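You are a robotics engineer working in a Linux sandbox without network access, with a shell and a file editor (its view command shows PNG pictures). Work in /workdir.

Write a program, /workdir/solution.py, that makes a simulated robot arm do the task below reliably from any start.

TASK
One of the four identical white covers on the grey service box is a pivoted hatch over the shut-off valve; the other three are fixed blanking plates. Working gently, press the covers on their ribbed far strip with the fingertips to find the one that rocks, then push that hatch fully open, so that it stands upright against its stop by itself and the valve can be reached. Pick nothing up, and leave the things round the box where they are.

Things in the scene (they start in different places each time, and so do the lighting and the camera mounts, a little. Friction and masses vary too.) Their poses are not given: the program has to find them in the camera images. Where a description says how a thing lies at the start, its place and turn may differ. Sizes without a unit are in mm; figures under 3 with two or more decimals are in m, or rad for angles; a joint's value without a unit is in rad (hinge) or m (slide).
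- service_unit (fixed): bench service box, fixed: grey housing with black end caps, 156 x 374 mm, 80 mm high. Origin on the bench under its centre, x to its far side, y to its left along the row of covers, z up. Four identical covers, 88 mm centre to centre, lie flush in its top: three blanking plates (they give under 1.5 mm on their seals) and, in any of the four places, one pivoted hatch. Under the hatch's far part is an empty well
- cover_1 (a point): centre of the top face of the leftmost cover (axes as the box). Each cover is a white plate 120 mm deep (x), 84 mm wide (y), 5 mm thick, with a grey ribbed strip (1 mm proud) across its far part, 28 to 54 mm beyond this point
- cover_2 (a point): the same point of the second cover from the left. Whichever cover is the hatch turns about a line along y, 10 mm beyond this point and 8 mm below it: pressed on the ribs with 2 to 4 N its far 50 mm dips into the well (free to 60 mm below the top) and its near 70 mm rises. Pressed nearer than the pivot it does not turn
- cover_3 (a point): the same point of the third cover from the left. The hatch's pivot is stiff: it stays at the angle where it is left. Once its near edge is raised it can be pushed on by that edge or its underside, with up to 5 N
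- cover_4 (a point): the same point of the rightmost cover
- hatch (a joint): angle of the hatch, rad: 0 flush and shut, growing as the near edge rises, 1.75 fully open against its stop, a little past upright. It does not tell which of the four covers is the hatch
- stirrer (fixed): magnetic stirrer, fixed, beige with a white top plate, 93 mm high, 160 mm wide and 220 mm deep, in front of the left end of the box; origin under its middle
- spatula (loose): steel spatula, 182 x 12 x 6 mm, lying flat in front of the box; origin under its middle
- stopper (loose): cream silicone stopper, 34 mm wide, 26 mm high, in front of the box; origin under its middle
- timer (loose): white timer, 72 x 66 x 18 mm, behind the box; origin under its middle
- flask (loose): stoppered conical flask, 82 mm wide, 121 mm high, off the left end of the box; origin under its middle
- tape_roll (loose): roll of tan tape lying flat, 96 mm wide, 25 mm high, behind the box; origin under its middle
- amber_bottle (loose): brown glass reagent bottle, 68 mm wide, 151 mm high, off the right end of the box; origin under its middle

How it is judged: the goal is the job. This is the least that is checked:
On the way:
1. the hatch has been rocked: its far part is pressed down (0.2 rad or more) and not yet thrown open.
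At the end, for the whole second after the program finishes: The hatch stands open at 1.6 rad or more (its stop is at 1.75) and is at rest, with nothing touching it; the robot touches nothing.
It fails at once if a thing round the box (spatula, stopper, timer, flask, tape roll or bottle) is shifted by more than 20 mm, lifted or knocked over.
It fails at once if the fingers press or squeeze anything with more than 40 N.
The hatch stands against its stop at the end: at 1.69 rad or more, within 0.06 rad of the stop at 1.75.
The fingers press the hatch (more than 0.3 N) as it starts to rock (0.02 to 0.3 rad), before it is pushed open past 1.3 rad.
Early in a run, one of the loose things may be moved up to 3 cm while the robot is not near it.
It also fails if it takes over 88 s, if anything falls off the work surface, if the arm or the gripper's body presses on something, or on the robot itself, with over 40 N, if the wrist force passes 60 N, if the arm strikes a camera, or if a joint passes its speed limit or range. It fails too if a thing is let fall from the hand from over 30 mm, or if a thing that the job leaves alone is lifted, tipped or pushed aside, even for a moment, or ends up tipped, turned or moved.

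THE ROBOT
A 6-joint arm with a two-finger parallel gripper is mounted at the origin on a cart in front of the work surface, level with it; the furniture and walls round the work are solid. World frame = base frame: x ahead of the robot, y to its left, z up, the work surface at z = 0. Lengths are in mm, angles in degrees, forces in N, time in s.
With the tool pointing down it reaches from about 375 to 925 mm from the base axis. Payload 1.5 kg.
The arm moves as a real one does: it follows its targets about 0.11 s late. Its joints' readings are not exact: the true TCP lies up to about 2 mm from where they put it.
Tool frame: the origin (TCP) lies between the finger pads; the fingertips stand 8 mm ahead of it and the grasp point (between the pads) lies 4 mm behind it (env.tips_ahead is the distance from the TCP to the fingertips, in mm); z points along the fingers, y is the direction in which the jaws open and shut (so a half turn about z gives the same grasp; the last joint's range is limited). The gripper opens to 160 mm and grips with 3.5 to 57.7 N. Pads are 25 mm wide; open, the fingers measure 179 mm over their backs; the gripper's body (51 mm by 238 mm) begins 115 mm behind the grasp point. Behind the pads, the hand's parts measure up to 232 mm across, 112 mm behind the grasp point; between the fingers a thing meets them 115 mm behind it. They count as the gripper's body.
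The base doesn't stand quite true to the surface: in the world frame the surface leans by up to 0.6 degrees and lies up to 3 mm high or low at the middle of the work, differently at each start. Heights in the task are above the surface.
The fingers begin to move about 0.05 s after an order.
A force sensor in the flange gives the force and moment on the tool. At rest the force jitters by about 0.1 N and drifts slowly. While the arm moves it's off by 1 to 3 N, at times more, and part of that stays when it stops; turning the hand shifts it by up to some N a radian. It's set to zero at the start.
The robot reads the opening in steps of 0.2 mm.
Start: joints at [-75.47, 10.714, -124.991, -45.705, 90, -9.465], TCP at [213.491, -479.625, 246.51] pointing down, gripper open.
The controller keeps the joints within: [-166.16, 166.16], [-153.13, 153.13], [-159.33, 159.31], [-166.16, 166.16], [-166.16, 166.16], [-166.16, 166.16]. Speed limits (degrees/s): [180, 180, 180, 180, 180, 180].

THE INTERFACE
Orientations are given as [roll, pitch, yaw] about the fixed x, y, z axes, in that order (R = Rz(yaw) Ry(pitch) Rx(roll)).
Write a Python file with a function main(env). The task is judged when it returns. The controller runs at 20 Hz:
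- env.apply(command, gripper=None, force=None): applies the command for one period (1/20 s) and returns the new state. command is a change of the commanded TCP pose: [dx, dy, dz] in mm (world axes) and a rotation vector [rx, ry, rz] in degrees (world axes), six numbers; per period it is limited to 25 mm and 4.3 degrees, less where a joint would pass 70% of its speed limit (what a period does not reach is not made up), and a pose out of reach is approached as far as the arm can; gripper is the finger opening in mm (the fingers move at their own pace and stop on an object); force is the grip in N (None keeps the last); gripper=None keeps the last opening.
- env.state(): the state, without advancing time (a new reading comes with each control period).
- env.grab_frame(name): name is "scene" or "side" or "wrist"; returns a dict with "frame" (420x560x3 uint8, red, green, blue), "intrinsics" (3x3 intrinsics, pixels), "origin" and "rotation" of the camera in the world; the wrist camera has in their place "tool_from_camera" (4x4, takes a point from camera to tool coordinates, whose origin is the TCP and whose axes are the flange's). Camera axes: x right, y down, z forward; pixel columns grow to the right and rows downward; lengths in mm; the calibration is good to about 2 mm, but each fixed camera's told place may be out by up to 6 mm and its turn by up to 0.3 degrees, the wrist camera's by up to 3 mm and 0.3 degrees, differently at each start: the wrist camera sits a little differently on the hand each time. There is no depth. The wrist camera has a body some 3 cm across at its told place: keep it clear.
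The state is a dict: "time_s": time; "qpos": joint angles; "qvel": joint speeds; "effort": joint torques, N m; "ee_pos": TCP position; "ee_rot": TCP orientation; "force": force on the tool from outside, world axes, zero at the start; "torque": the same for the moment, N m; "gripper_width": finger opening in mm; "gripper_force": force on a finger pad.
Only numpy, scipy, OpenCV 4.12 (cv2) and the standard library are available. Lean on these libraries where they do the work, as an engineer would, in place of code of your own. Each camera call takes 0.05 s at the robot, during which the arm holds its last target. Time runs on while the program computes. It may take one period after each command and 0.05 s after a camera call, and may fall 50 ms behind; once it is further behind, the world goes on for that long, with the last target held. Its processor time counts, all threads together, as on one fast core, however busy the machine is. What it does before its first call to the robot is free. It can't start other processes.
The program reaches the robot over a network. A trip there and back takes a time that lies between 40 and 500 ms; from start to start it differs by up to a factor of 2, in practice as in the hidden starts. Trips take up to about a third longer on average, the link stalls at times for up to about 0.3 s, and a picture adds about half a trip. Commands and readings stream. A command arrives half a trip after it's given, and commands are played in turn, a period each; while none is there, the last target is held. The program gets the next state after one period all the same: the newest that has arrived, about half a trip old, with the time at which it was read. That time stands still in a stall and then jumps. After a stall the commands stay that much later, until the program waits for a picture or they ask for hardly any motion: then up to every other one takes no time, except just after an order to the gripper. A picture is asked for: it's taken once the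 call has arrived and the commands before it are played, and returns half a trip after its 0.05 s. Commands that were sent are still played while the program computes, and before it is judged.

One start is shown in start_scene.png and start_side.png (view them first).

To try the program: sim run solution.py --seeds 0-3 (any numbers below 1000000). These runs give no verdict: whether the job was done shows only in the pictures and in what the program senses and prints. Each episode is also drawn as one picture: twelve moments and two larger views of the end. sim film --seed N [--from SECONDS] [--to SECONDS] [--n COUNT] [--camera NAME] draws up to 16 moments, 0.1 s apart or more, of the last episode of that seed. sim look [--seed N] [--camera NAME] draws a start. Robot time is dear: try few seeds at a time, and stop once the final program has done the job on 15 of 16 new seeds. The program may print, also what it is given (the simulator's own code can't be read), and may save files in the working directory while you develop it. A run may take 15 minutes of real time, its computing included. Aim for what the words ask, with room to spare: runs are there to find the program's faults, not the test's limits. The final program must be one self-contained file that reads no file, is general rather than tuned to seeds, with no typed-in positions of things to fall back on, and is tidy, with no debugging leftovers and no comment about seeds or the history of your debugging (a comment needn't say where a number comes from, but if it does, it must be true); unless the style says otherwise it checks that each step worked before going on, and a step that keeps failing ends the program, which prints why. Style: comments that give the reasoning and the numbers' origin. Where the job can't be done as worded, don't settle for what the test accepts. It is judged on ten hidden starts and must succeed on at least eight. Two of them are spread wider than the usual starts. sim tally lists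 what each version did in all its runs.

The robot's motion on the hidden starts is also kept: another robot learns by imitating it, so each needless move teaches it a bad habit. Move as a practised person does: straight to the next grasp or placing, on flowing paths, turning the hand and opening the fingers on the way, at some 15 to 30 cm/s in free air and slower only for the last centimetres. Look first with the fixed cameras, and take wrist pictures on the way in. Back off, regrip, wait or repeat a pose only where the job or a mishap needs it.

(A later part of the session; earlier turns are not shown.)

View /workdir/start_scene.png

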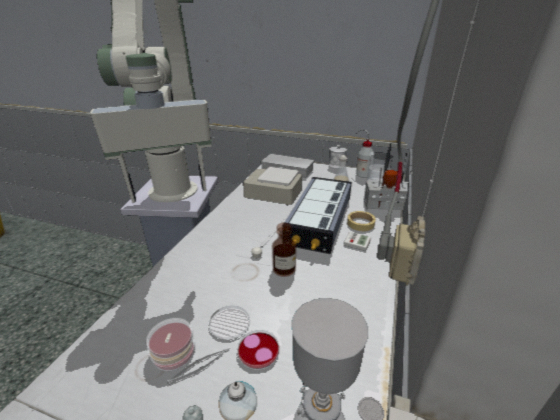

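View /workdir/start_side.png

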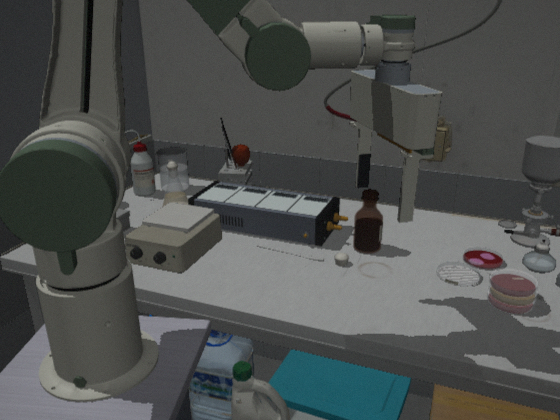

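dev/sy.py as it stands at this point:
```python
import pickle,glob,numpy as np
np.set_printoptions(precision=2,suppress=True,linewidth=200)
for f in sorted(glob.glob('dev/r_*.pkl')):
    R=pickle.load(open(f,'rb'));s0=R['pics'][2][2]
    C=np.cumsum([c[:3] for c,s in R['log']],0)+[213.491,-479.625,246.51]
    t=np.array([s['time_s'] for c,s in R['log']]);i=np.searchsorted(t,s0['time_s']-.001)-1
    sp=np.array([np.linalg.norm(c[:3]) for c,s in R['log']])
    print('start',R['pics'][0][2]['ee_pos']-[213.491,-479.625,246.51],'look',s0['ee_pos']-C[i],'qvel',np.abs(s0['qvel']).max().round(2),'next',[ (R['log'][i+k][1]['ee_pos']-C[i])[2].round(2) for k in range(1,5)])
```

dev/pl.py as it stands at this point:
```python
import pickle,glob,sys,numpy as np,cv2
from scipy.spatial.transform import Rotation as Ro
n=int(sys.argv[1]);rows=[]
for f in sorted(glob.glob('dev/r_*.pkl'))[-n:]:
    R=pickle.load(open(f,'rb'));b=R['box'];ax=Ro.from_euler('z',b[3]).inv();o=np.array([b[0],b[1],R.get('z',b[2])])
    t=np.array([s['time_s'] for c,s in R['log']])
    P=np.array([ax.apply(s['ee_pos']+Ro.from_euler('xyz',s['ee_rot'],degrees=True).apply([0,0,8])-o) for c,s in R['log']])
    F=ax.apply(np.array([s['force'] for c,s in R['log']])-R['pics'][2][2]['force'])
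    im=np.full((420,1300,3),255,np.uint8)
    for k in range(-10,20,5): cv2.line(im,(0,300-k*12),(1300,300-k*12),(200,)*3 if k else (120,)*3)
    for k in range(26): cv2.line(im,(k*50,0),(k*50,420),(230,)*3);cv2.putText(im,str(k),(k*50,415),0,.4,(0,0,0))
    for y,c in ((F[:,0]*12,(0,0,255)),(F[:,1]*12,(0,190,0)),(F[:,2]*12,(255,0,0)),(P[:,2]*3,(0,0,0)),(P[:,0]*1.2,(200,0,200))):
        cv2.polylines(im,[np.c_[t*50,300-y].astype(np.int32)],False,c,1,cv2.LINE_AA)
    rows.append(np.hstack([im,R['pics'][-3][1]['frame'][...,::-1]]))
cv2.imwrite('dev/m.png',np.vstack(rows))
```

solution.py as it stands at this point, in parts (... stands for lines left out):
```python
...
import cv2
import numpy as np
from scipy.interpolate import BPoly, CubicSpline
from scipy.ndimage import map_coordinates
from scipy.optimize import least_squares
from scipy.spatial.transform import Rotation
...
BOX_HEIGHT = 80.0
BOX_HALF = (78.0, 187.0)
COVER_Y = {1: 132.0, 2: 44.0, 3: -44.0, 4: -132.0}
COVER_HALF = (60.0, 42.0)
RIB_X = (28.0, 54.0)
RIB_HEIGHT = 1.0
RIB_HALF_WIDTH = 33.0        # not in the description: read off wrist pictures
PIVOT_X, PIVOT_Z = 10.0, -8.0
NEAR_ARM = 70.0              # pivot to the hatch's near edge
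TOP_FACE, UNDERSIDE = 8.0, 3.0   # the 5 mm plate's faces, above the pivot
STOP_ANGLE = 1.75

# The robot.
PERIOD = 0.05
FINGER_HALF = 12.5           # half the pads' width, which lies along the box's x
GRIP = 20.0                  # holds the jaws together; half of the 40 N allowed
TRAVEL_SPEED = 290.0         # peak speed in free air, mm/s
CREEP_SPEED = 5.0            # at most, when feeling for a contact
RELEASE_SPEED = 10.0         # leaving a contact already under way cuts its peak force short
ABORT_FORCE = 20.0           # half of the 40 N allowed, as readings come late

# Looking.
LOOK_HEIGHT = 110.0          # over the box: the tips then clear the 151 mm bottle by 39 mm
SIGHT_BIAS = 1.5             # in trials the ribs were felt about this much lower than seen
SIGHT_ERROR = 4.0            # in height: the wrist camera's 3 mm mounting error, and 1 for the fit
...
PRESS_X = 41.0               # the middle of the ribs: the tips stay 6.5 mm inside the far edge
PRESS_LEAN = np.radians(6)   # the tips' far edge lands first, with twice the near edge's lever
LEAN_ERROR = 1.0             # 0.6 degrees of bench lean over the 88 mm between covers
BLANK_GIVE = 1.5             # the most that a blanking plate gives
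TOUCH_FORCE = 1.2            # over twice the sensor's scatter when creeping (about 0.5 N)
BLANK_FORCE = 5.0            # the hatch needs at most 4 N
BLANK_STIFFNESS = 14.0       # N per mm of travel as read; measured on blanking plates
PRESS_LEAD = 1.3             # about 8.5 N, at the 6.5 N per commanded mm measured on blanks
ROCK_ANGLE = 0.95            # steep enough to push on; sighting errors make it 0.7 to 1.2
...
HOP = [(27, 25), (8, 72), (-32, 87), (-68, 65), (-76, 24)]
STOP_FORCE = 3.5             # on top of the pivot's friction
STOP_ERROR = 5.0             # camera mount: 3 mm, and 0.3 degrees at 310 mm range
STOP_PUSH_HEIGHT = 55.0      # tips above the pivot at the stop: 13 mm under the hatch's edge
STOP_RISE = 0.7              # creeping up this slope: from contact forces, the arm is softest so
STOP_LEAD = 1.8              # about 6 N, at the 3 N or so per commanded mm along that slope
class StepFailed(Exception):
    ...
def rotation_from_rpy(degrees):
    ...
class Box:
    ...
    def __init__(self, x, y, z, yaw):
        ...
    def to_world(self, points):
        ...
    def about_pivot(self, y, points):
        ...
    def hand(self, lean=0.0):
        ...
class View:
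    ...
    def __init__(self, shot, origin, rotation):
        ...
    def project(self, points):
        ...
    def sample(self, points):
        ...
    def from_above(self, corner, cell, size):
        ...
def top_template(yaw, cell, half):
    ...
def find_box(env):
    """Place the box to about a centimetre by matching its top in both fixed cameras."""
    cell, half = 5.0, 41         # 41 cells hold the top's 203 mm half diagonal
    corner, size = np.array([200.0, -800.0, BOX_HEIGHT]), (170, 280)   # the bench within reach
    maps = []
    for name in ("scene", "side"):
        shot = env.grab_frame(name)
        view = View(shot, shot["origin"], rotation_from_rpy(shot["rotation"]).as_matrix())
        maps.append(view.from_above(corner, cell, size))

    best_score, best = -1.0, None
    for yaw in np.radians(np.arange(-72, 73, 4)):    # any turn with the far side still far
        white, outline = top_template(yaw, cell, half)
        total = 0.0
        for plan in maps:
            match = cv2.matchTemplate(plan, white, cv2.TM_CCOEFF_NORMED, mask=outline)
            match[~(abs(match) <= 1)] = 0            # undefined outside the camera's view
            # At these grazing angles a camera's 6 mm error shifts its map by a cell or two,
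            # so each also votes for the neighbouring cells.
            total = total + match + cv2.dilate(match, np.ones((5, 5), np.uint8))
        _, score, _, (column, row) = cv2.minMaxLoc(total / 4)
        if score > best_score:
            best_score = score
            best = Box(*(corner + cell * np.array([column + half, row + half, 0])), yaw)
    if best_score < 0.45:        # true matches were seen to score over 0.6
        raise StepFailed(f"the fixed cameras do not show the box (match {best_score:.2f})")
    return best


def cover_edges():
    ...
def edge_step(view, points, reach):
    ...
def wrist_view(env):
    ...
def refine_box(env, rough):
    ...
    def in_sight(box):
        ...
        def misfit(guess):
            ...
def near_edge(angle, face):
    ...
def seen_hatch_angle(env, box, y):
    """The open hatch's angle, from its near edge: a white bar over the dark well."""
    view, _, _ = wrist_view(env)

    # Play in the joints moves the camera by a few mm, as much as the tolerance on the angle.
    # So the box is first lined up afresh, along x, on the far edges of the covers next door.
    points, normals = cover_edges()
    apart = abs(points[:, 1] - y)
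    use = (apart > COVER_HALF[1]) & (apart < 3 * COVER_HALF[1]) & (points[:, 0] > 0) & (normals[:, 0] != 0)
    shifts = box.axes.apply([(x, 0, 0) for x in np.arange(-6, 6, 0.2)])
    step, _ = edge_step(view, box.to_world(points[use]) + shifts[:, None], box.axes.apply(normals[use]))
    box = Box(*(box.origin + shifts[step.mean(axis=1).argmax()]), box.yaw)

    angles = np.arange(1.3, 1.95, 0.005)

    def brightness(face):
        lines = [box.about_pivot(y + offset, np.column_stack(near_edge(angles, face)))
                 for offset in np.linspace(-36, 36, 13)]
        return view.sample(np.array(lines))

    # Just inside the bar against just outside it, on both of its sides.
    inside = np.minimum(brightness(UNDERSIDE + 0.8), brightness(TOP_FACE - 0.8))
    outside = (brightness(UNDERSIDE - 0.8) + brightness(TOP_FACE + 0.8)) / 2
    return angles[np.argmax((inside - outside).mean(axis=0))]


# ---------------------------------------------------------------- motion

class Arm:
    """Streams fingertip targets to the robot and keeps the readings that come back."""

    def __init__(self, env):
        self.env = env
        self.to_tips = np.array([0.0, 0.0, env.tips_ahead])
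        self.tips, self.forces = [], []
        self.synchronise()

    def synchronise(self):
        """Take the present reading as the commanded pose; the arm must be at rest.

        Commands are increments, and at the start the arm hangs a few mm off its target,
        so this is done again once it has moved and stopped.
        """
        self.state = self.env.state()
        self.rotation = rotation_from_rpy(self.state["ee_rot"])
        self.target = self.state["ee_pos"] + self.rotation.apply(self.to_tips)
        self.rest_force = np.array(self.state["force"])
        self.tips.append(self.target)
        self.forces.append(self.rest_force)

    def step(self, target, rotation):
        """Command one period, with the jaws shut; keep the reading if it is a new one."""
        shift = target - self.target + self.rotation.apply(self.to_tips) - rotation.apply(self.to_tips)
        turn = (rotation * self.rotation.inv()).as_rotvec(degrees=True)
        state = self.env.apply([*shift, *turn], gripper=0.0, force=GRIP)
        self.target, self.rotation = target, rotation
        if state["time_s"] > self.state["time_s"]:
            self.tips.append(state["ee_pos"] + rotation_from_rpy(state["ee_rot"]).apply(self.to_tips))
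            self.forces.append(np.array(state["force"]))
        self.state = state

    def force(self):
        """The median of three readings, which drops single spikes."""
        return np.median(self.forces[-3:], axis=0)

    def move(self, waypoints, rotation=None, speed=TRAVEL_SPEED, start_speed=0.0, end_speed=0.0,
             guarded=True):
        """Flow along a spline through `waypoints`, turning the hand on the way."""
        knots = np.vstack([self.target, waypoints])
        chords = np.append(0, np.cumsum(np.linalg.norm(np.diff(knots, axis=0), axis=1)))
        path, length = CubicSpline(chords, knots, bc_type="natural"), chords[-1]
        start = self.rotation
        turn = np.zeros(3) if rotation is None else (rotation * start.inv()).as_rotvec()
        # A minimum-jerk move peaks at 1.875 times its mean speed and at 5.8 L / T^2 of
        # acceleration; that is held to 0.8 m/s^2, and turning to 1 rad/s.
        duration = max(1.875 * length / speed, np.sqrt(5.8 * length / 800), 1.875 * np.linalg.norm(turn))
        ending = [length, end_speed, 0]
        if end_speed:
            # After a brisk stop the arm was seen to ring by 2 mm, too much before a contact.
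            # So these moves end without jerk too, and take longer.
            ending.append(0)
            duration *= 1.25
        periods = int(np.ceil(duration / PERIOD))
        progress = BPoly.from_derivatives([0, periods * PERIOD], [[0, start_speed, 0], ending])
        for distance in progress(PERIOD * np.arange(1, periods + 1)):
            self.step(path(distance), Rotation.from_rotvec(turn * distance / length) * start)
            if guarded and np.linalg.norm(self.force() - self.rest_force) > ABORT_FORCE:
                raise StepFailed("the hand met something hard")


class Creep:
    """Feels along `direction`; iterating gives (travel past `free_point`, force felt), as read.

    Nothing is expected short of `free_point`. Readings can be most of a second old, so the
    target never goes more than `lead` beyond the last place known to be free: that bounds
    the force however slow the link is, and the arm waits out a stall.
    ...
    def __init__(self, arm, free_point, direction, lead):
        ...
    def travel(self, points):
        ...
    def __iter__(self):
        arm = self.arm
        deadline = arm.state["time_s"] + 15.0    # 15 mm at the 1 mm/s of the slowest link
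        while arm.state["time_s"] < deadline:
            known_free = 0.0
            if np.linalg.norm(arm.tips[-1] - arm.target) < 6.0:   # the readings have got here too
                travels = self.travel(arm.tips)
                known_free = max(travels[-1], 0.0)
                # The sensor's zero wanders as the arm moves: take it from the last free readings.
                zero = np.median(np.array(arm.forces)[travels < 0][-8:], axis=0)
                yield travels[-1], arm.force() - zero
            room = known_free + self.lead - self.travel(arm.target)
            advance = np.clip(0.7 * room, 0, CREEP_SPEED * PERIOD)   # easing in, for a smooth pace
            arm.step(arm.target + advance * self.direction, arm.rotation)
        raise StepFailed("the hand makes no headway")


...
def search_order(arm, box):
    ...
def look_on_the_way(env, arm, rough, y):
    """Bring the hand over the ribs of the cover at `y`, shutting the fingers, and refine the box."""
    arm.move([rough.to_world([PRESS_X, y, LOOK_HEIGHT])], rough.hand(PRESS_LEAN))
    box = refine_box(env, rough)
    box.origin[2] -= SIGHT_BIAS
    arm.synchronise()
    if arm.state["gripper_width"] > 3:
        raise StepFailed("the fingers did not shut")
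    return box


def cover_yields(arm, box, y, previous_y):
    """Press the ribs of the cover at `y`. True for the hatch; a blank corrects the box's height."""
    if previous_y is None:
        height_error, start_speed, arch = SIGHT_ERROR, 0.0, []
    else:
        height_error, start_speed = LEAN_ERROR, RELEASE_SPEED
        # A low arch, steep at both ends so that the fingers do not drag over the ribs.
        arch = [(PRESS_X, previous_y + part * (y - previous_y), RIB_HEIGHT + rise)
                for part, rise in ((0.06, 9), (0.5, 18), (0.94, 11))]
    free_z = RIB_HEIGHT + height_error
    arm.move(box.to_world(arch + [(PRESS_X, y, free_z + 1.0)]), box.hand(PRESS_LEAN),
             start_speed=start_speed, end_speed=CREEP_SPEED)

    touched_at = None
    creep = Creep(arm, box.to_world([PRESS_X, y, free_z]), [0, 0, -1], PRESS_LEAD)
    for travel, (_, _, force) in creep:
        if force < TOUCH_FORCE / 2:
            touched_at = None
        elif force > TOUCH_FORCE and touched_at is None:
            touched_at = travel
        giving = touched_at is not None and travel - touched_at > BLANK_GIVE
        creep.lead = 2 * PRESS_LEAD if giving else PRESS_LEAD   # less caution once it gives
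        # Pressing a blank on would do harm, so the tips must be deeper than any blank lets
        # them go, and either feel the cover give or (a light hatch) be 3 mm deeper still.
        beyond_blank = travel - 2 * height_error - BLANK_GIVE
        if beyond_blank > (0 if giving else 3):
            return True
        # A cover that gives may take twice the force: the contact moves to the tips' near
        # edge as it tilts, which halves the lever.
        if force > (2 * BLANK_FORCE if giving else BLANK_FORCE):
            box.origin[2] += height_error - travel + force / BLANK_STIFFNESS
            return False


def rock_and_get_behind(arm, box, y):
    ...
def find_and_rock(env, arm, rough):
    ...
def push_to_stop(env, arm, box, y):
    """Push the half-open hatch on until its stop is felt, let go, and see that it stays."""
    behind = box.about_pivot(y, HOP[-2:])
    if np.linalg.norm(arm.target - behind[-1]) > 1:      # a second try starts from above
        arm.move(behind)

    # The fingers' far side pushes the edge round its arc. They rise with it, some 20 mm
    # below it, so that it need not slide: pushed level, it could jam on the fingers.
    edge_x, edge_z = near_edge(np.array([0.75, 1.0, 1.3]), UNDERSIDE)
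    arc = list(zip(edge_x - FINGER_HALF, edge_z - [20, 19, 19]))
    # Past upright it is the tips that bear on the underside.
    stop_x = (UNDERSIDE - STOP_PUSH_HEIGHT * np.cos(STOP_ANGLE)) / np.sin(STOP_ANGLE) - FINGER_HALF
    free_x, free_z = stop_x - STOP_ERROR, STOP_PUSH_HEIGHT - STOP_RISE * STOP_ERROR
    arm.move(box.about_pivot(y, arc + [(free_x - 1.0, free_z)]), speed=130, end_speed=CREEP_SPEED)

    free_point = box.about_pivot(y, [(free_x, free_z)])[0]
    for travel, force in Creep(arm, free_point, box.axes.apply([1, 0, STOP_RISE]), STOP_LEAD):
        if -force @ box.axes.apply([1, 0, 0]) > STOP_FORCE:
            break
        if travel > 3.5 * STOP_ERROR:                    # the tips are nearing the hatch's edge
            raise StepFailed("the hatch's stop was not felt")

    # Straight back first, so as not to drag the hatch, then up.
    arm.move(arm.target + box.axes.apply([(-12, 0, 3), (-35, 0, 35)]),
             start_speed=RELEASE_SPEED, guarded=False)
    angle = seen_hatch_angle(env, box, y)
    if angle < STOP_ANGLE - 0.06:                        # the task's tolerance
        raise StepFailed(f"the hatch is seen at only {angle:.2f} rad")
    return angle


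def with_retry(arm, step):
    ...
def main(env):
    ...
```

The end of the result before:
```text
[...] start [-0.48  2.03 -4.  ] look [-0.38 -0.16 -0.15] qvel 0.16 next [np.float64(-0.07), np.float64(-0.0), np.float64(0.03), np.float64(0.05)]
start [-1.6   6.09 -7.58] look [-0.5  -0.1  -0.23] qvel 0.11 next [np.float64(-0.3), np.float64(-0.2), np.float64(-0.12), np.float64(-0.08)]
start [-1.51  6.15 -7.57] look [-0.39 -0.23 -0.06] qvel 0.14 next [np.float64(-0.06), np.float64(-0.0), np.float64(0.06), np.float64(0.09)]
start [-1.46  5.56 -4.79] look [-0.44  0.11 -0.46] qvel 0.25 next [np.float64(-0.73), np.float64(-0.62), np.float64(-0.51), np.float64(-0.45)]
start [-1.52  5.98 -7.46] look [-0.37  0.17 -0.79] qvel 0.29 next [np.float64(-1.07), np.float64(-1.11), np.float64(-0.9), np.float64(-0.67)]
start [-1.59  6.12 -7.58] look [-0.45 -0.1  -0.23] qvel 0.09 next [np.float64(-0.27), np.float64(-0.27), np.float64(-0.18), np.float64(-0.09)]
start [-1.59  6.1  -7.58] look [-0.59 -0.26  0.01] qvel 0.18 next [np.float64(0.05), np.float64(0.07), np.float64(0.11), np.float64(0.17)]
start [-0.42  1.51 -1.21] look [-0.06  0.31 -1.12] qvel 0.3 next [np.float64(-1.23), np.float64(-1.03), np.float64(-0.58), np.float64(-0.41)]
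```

```bash
cd /workdir; python3 - <<'E'
s=open('solution.py').read()
def rep(a,b):
    global s
    assert s.count(a)==1,a
    s=s.replace(a,b)
i=s.index("        self.tips, self.forces = [], []");j=s.index("    def step(self")
s=s[:i]+'''        # Commands are increments on the controller's target. The arm hangs up to a centimetre
        # off that target until it first moves, so the count starts from the home pose instead.
        self.rotation = rotation_from_rpy(HOME_RPY)
        self.target = HOME_TCP + self.rotation.apply(self.to_tips)
        self.tips, self.forces = [], []
        self.record(env.state())
        self.rest_force = self.forces[-1]

    def record(self, state):
        self.state = state
        self.tips.append(state["ee_pos"] + rotation_from_rpy(state["ee_rot"]).apply(self.to_tips))
        self.forces.append(np.array(state["force"]))

    def take_stock(self):
        """At rest in free air: note the force sensor's zero and check the count of increments."""
        self.record(self.env.state())
        self.rest_force = self.forces[-1]
        if np.linalg.norm(self.tips[-1] - self.target) > 3.0:    # more than the arm ever rings
            self.target, self.rotation = self.tips[-1], rotation_from_rpy(self.state["ee_rot"])

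'''+s[j:]
rep('''            self.tips.append(state["ee_pos"] + rotation_from_rpy(state["ee_rot"]).apply(self.to_tips))
            self.forces.append(np.array(state["force"]))
        self.state = state
''','''            self.record(state)
''')
rep("# more than the arm ever rings","# too far off to be ringing")
rep("arm.synchronise()","arm.take_stock()")
rep("PERIOD = 0.05\n","""PERIOD = 0.05
HOME_TCP = np.array([213.491, -479.625, 246.51])   # the arm's start pose, from its description
HOME_RPY = (180.0, 0.0, -75.47 + 9.465)            # pointing down, turned by joint 1 less joint 6
""")
rep('''end_speed=0.0,
             guarded=True):
        """Flow along a spline through `waypoints`, turning the hand on the way."""''','''end_speed=0.0,
             soft=False, guarded=True):
        """Flow along a spline through `waypoints`, turning the hand on the way.

        After a brisk stop the arm was seen to ring by up to 2 mm. A `soft` move, for use
        before a contact or a measurement, also ends without jerk and takes a quarter longer.
        """''')
rep('''        if end_speed:
            # After a brisk stop the arm was seen to ring by 2 mm, too much before a contact.
            # So these moves end without jerk too, and take longer.
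''','''        if soft:
''')
rep("rough.hand(PRESS_LEAN))","rough.hand(PRESS_LEAN), soft=True)")
rep("start_speed=start_speed, end_speed=CREEP_SPEED)","start_speed=start_speed, end_speed=CREEP_SPEED, soft=True)")
rep("speed=130, end_speed=CREEP_SPEED)","speed=130,\n             end_speed=CREEP_SPEED, soft=True)")
rep("            advance = np.clip(0.7 * room, 0, CREEP_SPEED * PERIOD)   # easing in, for a smooth pace\n",
"""            # Using only part of the room smooths the pace; 0.4 mm/s is kept up so that
            # sticking joints cannot halt it.
            advance = np.clip(0.7 * room, 0.4 * PERIOD, CREEP_SPEED * PERIOD)
""")
rep("target never goes more than `lead` beyond the last place known to be free: that bounds\n    the force however slow the link is, and the arm waits out a stall.","target is held back to `lead` beyond the last place known to be free: that bounds the\n    force however slow the link is, also through a stall.")
rep("np.array([200.0, -800.0, BOX_HEIGHT]), (170, 280)   # the bench within reach","np.array([100.0, -900.0, BOX_HEIGHT]), (185, 280)   # the bench before the arm")
rep("np.arange(-72, 73, 4)","np.arange(-88, 89, 4)")
rep("TRAVEL_SPEED = 290.0         # peak speed in free air, mm/s","TRAVEL_SPEED = 300.0         # about the peak speed in free air, mm/s")
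open('solution.py','w').write(s)
E
python3 dev/mk.py; sim run dev/run.py --seeds 9,12,13 ; python3 dev/sy.py | tail -3; python3 dev/pl.py 3; cat solution.py
```

View /workdir/dev/m.png

```text
seed 9: ran (21.48 s, 0.56 s of it while the program computed)
  peaks (forces smoothed over 0.04 s; joint_speed as a share of its limit): {'wrist_N': 12.34, 'joint_speed': 0.25}
  printed:
    coarse 0.7 [ 485. -390.   80.] -48.0
    fine [ 493.4 -402.8   79.8] -46.11 share 0.86 182 bias -0.12
    blank -132.0 dz 1.85 t 5.3833
    blank -44.0 dz -0.73 t 7.6417
    blank 44.0 dz -0.56 t 9.9417
    hatch 132.0 touch dz -1.74 depth 3.44 F 1.7 t 12.9417
    stop at -1.2 F [-3.9 -0.4  0.7] t 18.7417
    Cover 1 is the hatch; it stands against its stop, seen at 1.75 rad.
    end 19.6417
seed 12: ran (16.19 s, 0.57 s of it while the program computed)
  peaks (forces smoothed over 0.04 s; joint_speed as a share of its limit): {'wrist_N': 5.84, 'joint_speed': 0.24}
  printed:
    coarse 0.74 [ 490. -330.   80.] -60.0
    fine [ 495.1 -334.    83.6] -59.58 share 0.98 177 bias -0.05
    hatch -132.0 touch dz -0.67 depth 5.56 F 3.9 t 7.4083
    stop at -2.09 F [-3.7 -0.6 -1.4] t 13.1083
    Cover 4 is the hatch; it stands against its stop, seen at 1.74 rad.
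    end 14.1167
seed 13: ran (24.5 s, 0.59 s of it while the program computed)
  peaks (forces smoothed over 0.04 s; joint_speed as a share of its limit): {'wrist_N': 12.15, 'joint_speed': 0.25}
  printed:
    coarse 0.8 [ 575. -240.   80.] -16.0
    fine [ 581.1 -242.8   80. ] -16.23 share 0.97 179 bias 0.07
    blank -132.0 dz 0.12 t 7.6833
    blank -44.0 dz 0.13 t 9.8333
    blank 44.0 dz 0.02 t 12.0333
    hatch 132.0 touch dz 0.69 depth 2.77 F 1.2 t 14.8333
    stop at -1.28 F [-3.6 -0.2 -1.8] t 21.1333
    Cover 1 is the hatch; it stands against its stop, seen at 1.75 rad.
    end 22.3917
seed 9 drawn, picture: /workdir/pics/film_24_9.png
seed 12 drawn, picture: /workdir/pics/film_24_12.png
seed 13 drawn, picture: /workdir/pics/film_24_13.png
3 run
start [-0.36  1.52 -1.2 ] look [-0.42 -0.25  0.19] qvel 0.07 next [np.float64(0.17), np.float64(0.15), np.float64(0.1), np.float64(0.08)]
start [-0.42  1.51 -1.21] look [-0.41  0.03 -0.07] qvel 0.09 next [np.float64(-0.04), np.float64(0.02), np.float64(0.08), np.float64(0.11)]
start [-0.53  2.01 -4.01] look [-0.12 -0.08  0.04] qvel 0.06 next [np.float64(0.03), np.float64(0.03), np.float64(0.01), np.float64(0.01)]
"""Find the pivoted hatch among the four covers of the service box and stand it open.

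The fixed cameras find the box; one wrist picture on the way in refines its pose. The shut
fingers then press the ribs of each cover in turn, from the end nearest to the hand. The
cover that yields is rocked half open, and the fingers hop over its raised near edge and
push it on until the stop is felt.

Lengths are in mm, forces in N, times in s and angles in rad. "Box" coordinates have the
box's axes (x far, y left, z up) and their origin in the middle of its top face. The hand
is steered by the middle of its fingertips.
"""
import cv2
import numpy as np
from scipy.interpolate import BPoly, CubicSpline
from scipy.ndimage import map_coordinates
from scipy.optimize import least_squares
from scipy.spatial.transform import Rotation

# The box, from the task's description.
BOX_HEIGHT = 80.0
BOX_HALF = (78.0, 187.0)
COVER_Y = {1: 132.0, 2: 44.0, 3: -44.0, 4: -132.0}
COVER_HALF = (60.0, 42.0)
RIB_X = (28.0, 54.0)
RIB_HEIGHT = 1.0
RIB_HALF_WIDTH = 33.0        # not in the description: read off wrist pictures
PIVOT_X, PIVOT_Z = 10.0, -8.0
NEAR_ARM = 70.0              # pivot to the hatch's near edge
TOP_FACE, UNDERSIDE = 8.0, 3.0   # the 5 mm plate's faces, above the pivot
STOP_ANGLE = 1.75

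# The robot.
PERIOD = 0.05
HOME_TCP = np.array([213.491, -479.625, 246.51])   # the arm's start pose, from its description
HOME_RPY = (180.0, 0.0, -75.47 + 9.465)            # pointing down, turned by joint 1 less joint 6
FINGER_HALF = 12.5           # half the pads' width, which lies along the box's x
GRIP = 20.0                  # holds the jaws together; half of the 40 N allowed
TRAVEL_SPEED = 300.0         # about the peak speed in free air, mm/s
CREEP_SPEED = 5.0            # at most, when feeling for a contact
RELEASE_SPEED = 10.0         # leaving a contact already under way cuts its peak force short
ABORT_FORCE = 20.0           # half of the 40 N allowed, as readings come late

# Looking.
LOOK_HEIGHT = 110.0          # over the box: the tips then clear the 151 mm bottle by 39 mm
SIGHT_BIAS = 1.5             # in trials the ribs were felt about this much lower than seen
SIGHT_ERROR = 4.0            # in height: the wrist camera's 3 mm mounting error, and 1 for the fit

# Pressing.
PRESS_X = 41.0               # the middle of the ribs: the tips stay 6.5 mm inside the far edge
PRESS_LEAN = np.radians(6)   # the tips' far edge lands first, with twice the near edge's lever
LEAN_ERROR = 1.0             # 0.6 degrees of bench lean over the 88 mm between covers
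BLANK_GIVE = 1.5             # the most that a blanking plate gives
TOUCH_FORCE = 1.2            # over twice the sensor's scatter when creeping (about 0.5 N)
BLANK_FORCE = 5.0            # the hatch needs at most 4 N
BLANK_STIFFNESS = 14.0       # N per mm of travel as read; measured on blanking plates
PRESS_LEAD = 1.3             # about 8.5 N, at the 6.5 N per commanded mm measured on blanks
ROCK_ANGLE = 0.95            # steep enough to push on; sighting errors make it 0.7 to 1.2

# Pushing. The hop is (x, z) of the tips about the pivot: up the slope, over the raised edge
# and down behind it. It clears the edge for any angle from 0.7 to 1.2 rad, when that lies
# 18 to 52 mm before the pivot and up to 68 mm above it.
HOP = [(27, 25), (8, 72), (-32, 87), (-68, 65), (-76, 24)]
STOP_FORCE = 3.5             # on top of the pivot's friction
STOP_ERROR = 5.0             # camera mount: 3 mm, and 0.3 degrees at 310 mm range
STOP_PUSH_HEIGHT = 55.0      # tips above the pivot at the stop: 13 mm under the hatch's edge
STOP_RISE = 0.7              # creeping up this slope: from contact forces, the arm is softest so
STOP_LEAD = 1.8              # about 6 N, at the 3 N or so per commanded mm along that slope


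class StepFailed(Exception):
    """A step's check did not pass; the message says why."""


def rotation_from_rpy(degrees):
    return Rotation.from_euler("xyz", degrees, degrees=True)


class Box:
    """The pose of the box's top face in the world."""

    def __init__(self, x, y, z, yaw):
        self.origin = np.array([x, y, z], float)
        self.yaw = yaw
        self.axes = Rotation.from_euler("z", yaw)

    def to_world(self, points):
        return self.axes.apply(points) + self.origin

    def about_pivot(self, y, points):
        """World points from (x, z) pairs measured from the pivot of the cover at `y`."""
        return self.to_world([(PIVOT_X + x, y, PIVOT_Z + z) for x, z in points])

    def hand(self, lean=0.0):
        """Fingers down, jaws along the row, the wrist leaning to the far side by `lean`."""
        return Rotation.from_euler("xyz", [np.pi, lean, self.yaw])


# ---------------------------------------------------------------- vision

class View:
    """A grey picture with its camera's projection."""

    def __init__(self, shot, origin, rotation):
        self.grey = cv2.cvtColor(shot["frame"], cv2.COLOR_RGB2GRAY).astype(np.float32)
        self.origin = np.asarray(origin, float)
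        self.matrix = np.asarray(shot["intrinsics"]) @ rotation.T

    def project(self, points):
        rays = (points - self.origin) @ self.matrix.T
        return rays[..., :2] / rays[..., 2:]

    def sample(self, points):
        pixels = self.project(points)
        return map_coordinates(self.grey, [pixels[..., 1], pixels[..., 0]], order=1, mode="nearest")

    def from_above(self, corner, cell, size):
        """The level plane through `corner` as a map: columns along x, rows along y."""
        plane = np.column_stack([[cell, 0, 0], [0, cell, 0], corner - self.origin])
        return cv2.warpPerspective(self.grey, self.matrix @ plane, size,
                                   flags=cv2.WARP_INVERSE_MAP | cv2.INTER_LINEAR)


def top_template(yaw, cell, half):
    """The box's top turned by `yaw` (1 where it is white), and the mask of its outline."""
    u, v = np.meshgrid(*[np.arange(-half, half + 1) * cell] * 2)
    x = u * np.cos(yaw) + v * np.sin(yaw)
    y = v * np.cos(yaw) - u * np.sin(yaw)
    across = np.min([abs(y - centre) for centre in COVER_Y.values()], axis=0)
    covers = (abs(x) < COVER_HALF[0]) & (across < COVER_HALF[1])
    ribs = (x > RIB_X[0]) & (x < RIB_X[1]) & (across < RIB_HALF_WIDTH)
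    outline = (abs(x) < BOX_HALF[0]) & (abs(y) < BOX_HALF[1])
    white = cv2.GaussianBlur((covers & ~ribs).astype(np.float32), (0, 0), 0.8)
    return white, outline.astype(np.float32)


def find_box(env):
    """Place the box to about a centimetre by matching its top in both fixed cameras."""
    cell, half = 5.0, 41         # 41 cells hold the top's 203 mm half diagonal
    corner, size = np.array([100.0, -900.0, BOX_HEIGHT]), (185, 280)   # the bench before the arm
    maps = []
    for name in ("scene", "side"):
        shot = env.grab_frame(name)
        view = View(shot, shot["origin"], rotation_from_rpy(shot["rotation"]).as_matrix())
        maps.append(view.from_above(corner, cell, size))

    best_score, best = -1.0, None
    for yaw in np.radians(np.arange(-88, 89, 4)):    # any turn with the far side still far
        white, outline = top_template(yaw, cell, half)
        total = 0.0
        for plan in maps:
            match = cv2.matchTemplate(plan, white, cv2.TM_CCOEFF_NORMED, mask=outline)
            match[~(abs(match) <= 1)] = 0            # undefined outside the camera's view
            # At these grazing angles a camera's 6 mm error shifts its map by a cell or two,
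            # so each also votes for the neighbouring cells.
            total = total + match + cv2.dilate(match, np.ones((5, 5), np.uint8))
        _, score, _, (column, row) = cv2.minMaxLoc(total / 4)
        if score > best_score:
            best_score = score
            best = Box(*(corner + cell * np.array([column + half, row + half, 0])), yaw)
    if best_score < 0.45:        # true matches were seen to score over 0.6
        raise StepFailed(f"the fixed cameras do not show the box (match {best_score:.2f})")
    return best


def cover_edges():
    """Points on the outlines of covers and ribs, each with its normal to the white side."""
    points, normals = [], []
    rib_middle, rib_half = np.mean(RIB_X), np.ptp(RIB_X) / 2
    for y in COVER_Y.values():
        for centre, half, white_side in (((0, y, 0), COVER_HALF, -1),
                                         ((rib_middle, y, RIB_HEIGHT), (rib_half, RIB_HALF_WIDTH), 1)):
            for axis in (0, 1):
                out, along = np.eye(3)[axis], np.eye(3)[1 - axis]
                reach = half[1 - axis] - 5           # keep off the corners
                for side in (-1, 1):
                    for offset in np.linspace(-reach, reach, int(reach / 3) + 1):
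                        points.append(centre + side * half[axis] * out + offset * along)
                        normals.append(white_side * side * out)
    points, normals = np.array(points), np.array(normals)
    # The end caps overlap the row's two outer edges.
    exposed = abs(points[:, 1]) < COVER_Y[1] + COVER_HALF[1] - 1
    return points[exposed], normals[exposed]


def edge_step(view, points, reach):
    """The step in brightness from `points - reach` to `points + reach`, plain and relative.

    The relative step is the same in light and in shadow; the plain one peaks on the edge.
    """
    bright, dark = view.sample(points + reach), view.sample(points - reach)
    return bright - dark, (bright - dark) / (bright + dark + 10)


def wrist_view(env):
    """A wrist picture, taken when the commands sent have been played, with the TCP's pose."""
    shot = env.grab_frame("wrist")
    state = env.state()
    tool, tcp = rotation_from_rpy(state["ee_rot"]), np.asarray(state["ee_pos"])
    mount = np.asarray(shot["tool_from_camera"])
    return View(shot, tcp + tool.apply(mount[:3, 3]), tool.as_matrix() @ mount[:3, :3]), tcp, tool


def refine_box(env, rough):
    """Fit the box's place, height and turn to the covers' edges in one wrist picture."""
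    view, tcp, tool = wrist_view(env)

    # Leave out the picture's rim and what the shut fingers hide (they thicken to their roots).
    visible = np.zeros(view.grey.shape, np.uint8)
    visible[10:-30, 10:-10] = 1
    fingers = [(x, side * y, z) for x in (-18, 18) for side in (-1, 1) for y, z in ((15, 12), (22, -110))]
    outline = view.project(tcp + tool.apply(fingers)).astype(np.int32)
    cv2.fillConvexPoly(visible, cv2.convexHull(outline), 0)

    def in_sight(box):
        points, normals = cover_edges()
        pixels = view.project(box.to_world(points))
        seen = map_coordinates(visible, pixels.T[::-1], order=0) > 0
        return points[seen], normals[seen]

    # A grid search over the fixed cameras' error (20 mm, 4 degrees) finds the right edges.
    points, normals = (part[::3] for part in in_sight(rough))
    steps = np.arange(-20, 21, 2.0)
    shifts = rough.axes.apply([(x, y, 0) for x in steps for y in steps])
    best_score, pose = -np.inf, None
    for yaw in rough.yaw + np.radians(np.arange(-4, 4.1, 1)):
        turned = Box(*rough.origin, yaw)
        _, contrast = edge_step(view, turned.to_world(points) + shifts[:, None],
                                1.5 * turned.axes.apply(normals))
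        scores = np.clip(contrast, -0.2, 0.2).mean(axis=1)   # no one strong edge may dominate
        if scores.max() > best_score:
            best_score, pose = scores.max(), np.append(rough.origin + shifts[scores.argmax()], yaw)

    # Then each point seeks its edge along the normal, in a window that narrows as the fit settles.
    for window in (3.5, 2.0, 1.5):
        box = Box(*pose)
        points, normals = in_sight(box)
        world, across = box.to_world(points), box.axes.apply(normals)
        offsets = np.arange(-window, window + 0.01, 0.1)
        step, contrast = edge_step(view, world + offsets[:, None, None] * across, 0.6 * across)
        found = contrast.max(axis=0) > 0.06
        if found.sum() < 100:
            raise StepFailed("the wrist camera does not show the covers' edges")
        edges = view.project(world + offsets[step.argmax(axis=0), None] * across)[found]
        tangents = view.project(world + np.cross(across, [0, 0, 1])) - view.project(world)
        directions = (tangents[:, ::-1] * [1, -1] / np.linalg.norm(tangents, axis=1)[:, None])[found]

        def misfit(guess):
            # The fifth unknown is how far the white seems to spread beyond its true outline.
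            model = Box(*guess[:4]).to_world(points[found] - guess[4] * normals[found])
            return np.sum((view.project(model) - edges) * directions, axis=1)

        fit = least_squares(misfit, np.append(pose, 0), loss="cauchy", f_scale=0.6, x_scale="jac")
        pose = fit.x[:4]

    share = np.sum(abs(fit.fun) < 1.0) / len(points)
    # Bench height and lean, camera mount and TCP error together stay under 10 mm.
    if share < 0.5 or abs(pose[2] - BOX_HEIGHT) > 10:
        raise StepFailed(f"the covers fit badly ({share:.0%} of edges, height {pose[2]:.0f} mm)")
    return Box(*pose)


def near_edge(angle, face):
    """(x, z) about the pivot of the hatch's near edge, on the face `face` above the pivot."""
    return (face * np.sin(angle) - NEAR_ARM * np.cos(angle),
            face * np.cos(angle) + NEAR_ARM * np.sin(angle))


def seen_hatch_angle(env, box, y):
    """The open hatch's angle, from its near edge: a white bar over the dark well."""
    view, _, _ = wrist_view(env)

    # Play in the joints moves the camera by a few mm, as much as the tolerance on the angle.
    # So the box is first lined up afresh, along x, on the far edges of the covers next door.
    points, normals = cover_edges()
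    apart = abs(points[:, 1] - y)
    use = (apart > COVER_HALF[1]) & (apart < 3 * COVER_HALF[1]) & (points[:, 0] > 0) & (normals[:, 0] != 0)
    shifts = box.axes.apply([(x, 0, 0) for x in np.arange(-6, 6, 0.2)])
    step, _ = edge_step(view, box.to_world(points[use]) + shifts[:, None], box.axes.apply(normals[use]))
    box = Box(*(box.origin + shifts[step.mean(axis=1).argmax()]), box.yaw)

    angles = np.arange(1.3, 1.95, 0.005)

    def brightness(face):
        lines = [box.about_pivot(y + offset, np.column_stack(near_edge(angles, face)))
                 for offset in np.linspace(-36, 36, 13)]
        return view.sample(np.array(lines))

    # Just inside the bar against just outside it, on both of its sides.
    inside = np.minimum(brightness(UNDERSIDE + 0.8), brightness(TOP_FACE - 0.8))
    outside = (brightness(UNDERSIDE - 0.8) + brightness(TOP_FACE + 0.8)) / 2
    return angles[np.argmax((inside - outside).mean(axis=0))]


# ---------------------------------------------------------------- motion

class Arm:
    """Streams fingertip targets to the robot and keeps the readings that come back."""

    def __init__(self, env):
        self.env = env
        self.to_tips = np.array([0.0, 0.0, env.tips_ahead])
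        # Commands are increments on the controller's target. The arm hangs up to a centimetre
        # off that target until it first moves, so the count starts from the home pose instead.
        self.rotation = rotation_from_rpy(HOME_RPY)
        self.target = HOME_TCP + self.rotation.apply(self.to_tips)
        self.tips, self.forces = [], []
        self.record(env.state())
        self.rest_force = self.forces[-1]

    def record(self, state):
        self.state = state
        self.tips.append(state["ee_pos"] + rotation_from_rpy(state["ee_rot"]).apply(self.to_tips))
        self.forces.append(np.array(state["force"]))

    def take_stock(self):
        """At rest in free air: note the force sensor's zero and check the count of increments."""
        self.record(self.env.state())
        self.rest_force = self.forces[-1]
        if np.linalg.norm(self.tips[-1] - self.target) > 3.0:    # too far off to be ringing
            self.target, self.rotation = self.tips[-1], rotation_from_rpy(self.state["ee_rot"])

    def step(self, target, rotation):
        """Command one period, with the jaws shut; keep the reading if it is a new one."""
        shift = target - self.target + self.rotation.apply(self.to_tips) - rotation.apply(self.to_tips)
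        turn = (rotation * self.rotation.inv()).as_rotvec(degrees=True)
        state = self.env.apply([*shift, *turn], gripper=0.0, force=GRIP)
        self.target, self.rotation = target, rotation
        if state["time_s"] > self.state["time_s"]:
            self.record(state)

    def force(self):
        """The median of three readings, which drops single spikes."""
        return np.median(self.forces[-3:], axis=0)

    def move(self, waypoints, rotation=None, speed=TRAVEL_SPEED, start_speed=0.0, end_speed=0.0,
             soft=False, guarded=True):
        """Flow along a spline through `waypoints`, turning the hand on the way.

        After a brisk stop the arm was seen to ring by up to 2 mm. A `soft` move, for use
        before a contact or a measurement, also ends without jerk and takes a quarter longer.
        """
        knots = np.vstack([self.target, waypoints])
        chords = np.append(0, np.cumsum(np.linalg.norm(np.diff(knots, axis=0), axis=1)))
        path, length = CubicSpline(chords, knots, bc_type="natural"), chords[-1]
        start = self.rotation
        turn = np.zeros(3) if rotation is None else (rotation * start.inv()).as_rotvec()
        # A minimum-jerk move peaks at 1.875 times its mean speed and at 5.8 L / T^2 of
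        # acceleration; that is held to 0.8 m/s^2, and turning to 1 rad/s.
        duration = max(1.875 * length / speed, np.sqrt(5.8 * length / 800), 1.875 * np.linalg.norm(turn))
        ending = [length, end_speed, 0]
        if soft:
            ending.append(0)
            duration *= 1.25
        periods = int(np.ceil(duration / PERIOD))
        progress = BPoly.from_derivatives([0, periods * PERIOD], [[0, start_speed, 0], ending])
        for distance in progress(PERIOD * np.arange(1, periods + 1)):
            self.step(path(distance), Rotation.from_rotvec(turn * distance / length) * start)
            if guarded and np.linalg.norm(self.force() - self.rest_force) > ABORT_FORCE:
                raise StepFailed("the hand met something hard")


class Creep:
    """Feels along `direction`; iterating gives (travel past `free_point`, force felt), as read.

    Nothing is expected short of `free_point`. Readings can be most of a second old, so the
    target is held back to `lead` beyond the last place known to be free: that bounds the
    force however slow the link is, also through a stall.
    """

    def __init__(self, arm, free_point, direction, lead):
        self.arm, self.free_point, self.lead = arm, free_point, lead
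        self.direction = np.asarray(direction) / np.linalg.norm(direction)

    def travel(self, points):
        return (np.asarray(points) - self.free_point) @ self.direction

    def __iter__(self):
        arm = self.arm
        deadline = arm.state["time_s"] + 15.0    # 15 mm at the 1 mm/s of the slowest link
        while arm.state["time_s"] < deadline:
            known_free = 0.0
            if np.linalg.norm(arm.tips[-1] - arm.target) < 6.0:   # the readings have got here too
                travels = self.travel(arm.tips)
                known_free = max(travels[-1], 0.0)
                # The sensor's zero wanders as the arm moves: take it from the last free readings.
                zero = np.median(np.array(arm.forces)[travels < 0][-8:], axis=0)
                yield travels[-1], arm.force() - zero
            room = known_free + self.lead - self.travel(arm.target)
            # Using only part of the room smooths the pace; 0.4 mm/s is kept up so that
            # sticking joints cannot halt it.
            advance = np.clip(0.7 * room, 0.4 * PERIOD, CREEP_SPEED * PERIOD)
            arm.step(arm.target + advance * self.direction, arm.rotation)
        raise StepFailed("the hand makes no headway")


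# ---------------------------------------------------------------- the job

def search_order(arm, box):
    """The covers along the row, from the end nearer to the hand."""
    order = sorted(COVER_Y)
    ends = box.to_world([(0, COVER_Y[order[0]], 0), (0, COVER_Y[order[-1]], 0)])
    return order[::-1] if np.argmin(np.linalg.norm(ends - arm.target, axis=1)) else order


def look_on_the_way(env, arm, rough, y):
    """Bring the hand over the ribs of the cover at `y`, shutting the fingers, and refine the box."""
    arm.move([rough.to_world([PRESS_X, y, LOOK_HEIGHT])], rough.hand(PRESS_LEAN), soft=True)
    box = refine_box(env, rough)
    box.origin[2] -= SIGHT_BIAS
    arm.take_stock()
    if arm.state["gripper_width"] > 3:
        raise StepFailed("the fingers did not shut")
    return box


def cover_yields(arm, box, y, previous_y):
    """Press the ribs of the cover at `y`. True for the hatch; a blank corrects the box's height."""
    if previous_y is None:
        height_error, start_speed, arch = SIGHT_ERROR, 0.0, []
    else:
        height_error, start_speed = LEAN_ERROR, RELEASE_SPEED
        # A low arch, steep at both ends so that the fingers do not drag over the ribs.
        arch = [(PRESS_X, previous_y + part * (y - previous_y), RIB_HEIGHT + rise)
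                for part, rise in ((0.06, 9), (0.5, 18), (0.94, 11))]
    free_z = RIB_HEIGHT + height_error
    arm.move(box.to_world(arch + [(PRESS_X, y, free_z + 1.0)]), box.hand(PRESS_LEAN),
             start_speed=start_speed, end_speed=CREEP_SPEED, soft=True)

    touched_at = None
    creep = Creep(arm, box.to_world([PRESS_X, y, free_z]), [0, 0, -1], PRESS_LEAD)
    for travel, (_, _, force) in creep:
        if force < TOUCH_FORCE / 2:
            touched_at = None
        elif force > TOUCH_FORCE and touched_at is None:
            touched_at = travel
        giving = touched_at is not None and travel - touched_at > BLANK_GIVE
        creep.lead = 2 * PRESS_LEAD if giving else PRESS_LEAD   # less caution once it gives
        # Pressing a blank on would do harm, so the tips must be deeper than any blank lets
        # them go, and either feel the cover give or (a light hatch) be 3 mm deeper still.
        beyond_blank = travel - 2 * height_error - BLANK_GIVE
        if beyond_blank > (0 if giving else 3):
            return True
        # A cover that gives may take twice the force: the contact moves to the tips' near
        # edge as it tilts, which halves the lever.
        if force > (2 * BLANK_FORCE if giving else BLANK_FORCE):
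            box.origin[2] += height_error - travel + force / BLANK_STIFFNESS
            return False


def rock_and_get_behind(arm, box, y):
    """Press the hatch half open, then hop over its raised near edge."""
    # At angle a the ribs lie on x sin(a) + z cos(a) = 9 about the pivot, and the tips' near
    # edge rides on them. The hand comes upright meanwhile, to stay off the well's far wall.
    press_x = PRESS_X - PIVOT_X + 1.5            # the point pressed swings about 1.5 mm outward
    rock_z = (TOP_FACE + RIB_HEIGHT - (press_x - FINGER_HALF) * np.sin(ROCK_ANGLE)) / np.cos(ROCK_ANGLE)
    first = len(arm.tips)
    bottom = box.about_pivot(y, [(press_x, rock_z)])
    arm.move(bottom, box.hand(), speed=30, start_speed=CREEP_SPEED / 2)

    # The readings of the rocking arrive during the hop, so they are checked after it.
    arm.move(box.about_pivot(y, HOP), speed=250)
    if min(tip[2] for tip in arm.tips[first:]) > bottom[0, 2] + 3:
        raise StepFailed("the hatch did not rock far enough")


def find_and_rock(env, arm, rough):
    """Press the covers in turn and rock the one that yields; returns the box and that cover."""
    order = search_order(arm, rough)
    box = look_on_the_way(env, arm, rough, COVER_Y[order[0]])
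    previous_y = None
    for cover in order:
        if cover_yields(arm, box, COVER_Y[cover], previous_y):
            rock_and_get_behind(arm, box, COVER_Y[cover])
            return box, cover
        previous_y = COVER_Y[cover]
    raise StepFailed("none of the four covers rocks")


def push_to_stop(env, arm, box, y):
    """Push the half-open hatch on until its stop is felt, let go, and see that it stays."""
    behind = box.about_pivot(y, HOP[-2:])
    if np.linalg.norm(arm.target - behind[-1]) > 1:      # a second try starts from above
        arm.move(behind)

    # The fingers' far side pushes the edge round its arc. They rise with it, some 20 mm
    # below it, so that it need not slide: pushed level, it could jam on the fingers.
    edge_x, edge_z = near_edge(np.array([0.75, 1.0, 1.3]), UNDERSIDE)
    arc = list(zip(edge_x - FINGER_HALF, edge_z - [20, 19, 19]))
    # Past upright it is the tips that bear on the underside.
    stop_x = (UNDERSIDE - STOP_PUSH_HEIGHT * np.cos(STOP_ANGLE)) / np.sin(STOP_ANGLE) - FINGER_HALF
    free_x, free_z = stop_x - STOP_ERROR, STOP_PUSH_HEIGHT - STOP_RISE * STOP_ERROR
    arm.move(box.about_pivot(y, arc + [(free_x - 1.0, free_z)]), speed=130,
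             end_speed=CREEP_SPEED, soft=True)

    free_point = box.about_pivot(y, [(free_x, free_z)])[0]
    for travel, force in Creep(arm, free_point, box.axes.apply([1, 0, STOP_RISE]), STOP_LEAD):
        if -force @ box.axes.apply([1, 0, 0]) > STOP_FORCE:
            break
        if travel > 3.5 * STOP_ERROR:                    # the tips are nearing the hatch's edge
            raise StepFailed("the hatch's stop was not felt")

    # Straight back first, so as not to drag the hatch, then up.
    arm.move(arm.target + box.axes.apply([(-12, 0, 3), (-35, 0, 35)]),
             start_speed=RELEASE_SPEED, guarded=False)
    angle = seen_hatch_angle(env, box, y)
    if angle < STOP_ANGLE - 0.06:                        # the task's tolerance
        raise StepFailed(f"the hatch is seen at only {angle:.2f} rad")
    return angle


def with_retry(arm, step):
    """Run `step`; after a failed check lift the hand clear and try once more."""
    for last_try in (False, True):
        try:
            return step()
        except StepFailed as reason:
            rise = BOX_HEIGHT + LOOK_HEIGHT - arm.target[2]
            if rise > 10:
                arm.move([arm.target + [0, 0, rise]], start_speed=RELEASE_SPEED, guarded=False)
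            if last_try:
                raise
            print(f"Trying again: {reason}.")


def main(env):
    arm = Arm(env)
    try:
        rough = with_retry(arm, lambda: find_box(env))
        box, hatch = with_retry(arm, lambda: find_and_rock(env, arm, rough))
        angle = with_retry(arm, lambda: push_to_stop(env, arm, box, COVER_Y[hatch]))
    except StepFailed as reason:
        print(f"Giving up: {reason}.")
    else:
        print(f"Cover {hatch} is the hatch; it stands against its stop, seen at {angle:.2f} rad.")
```

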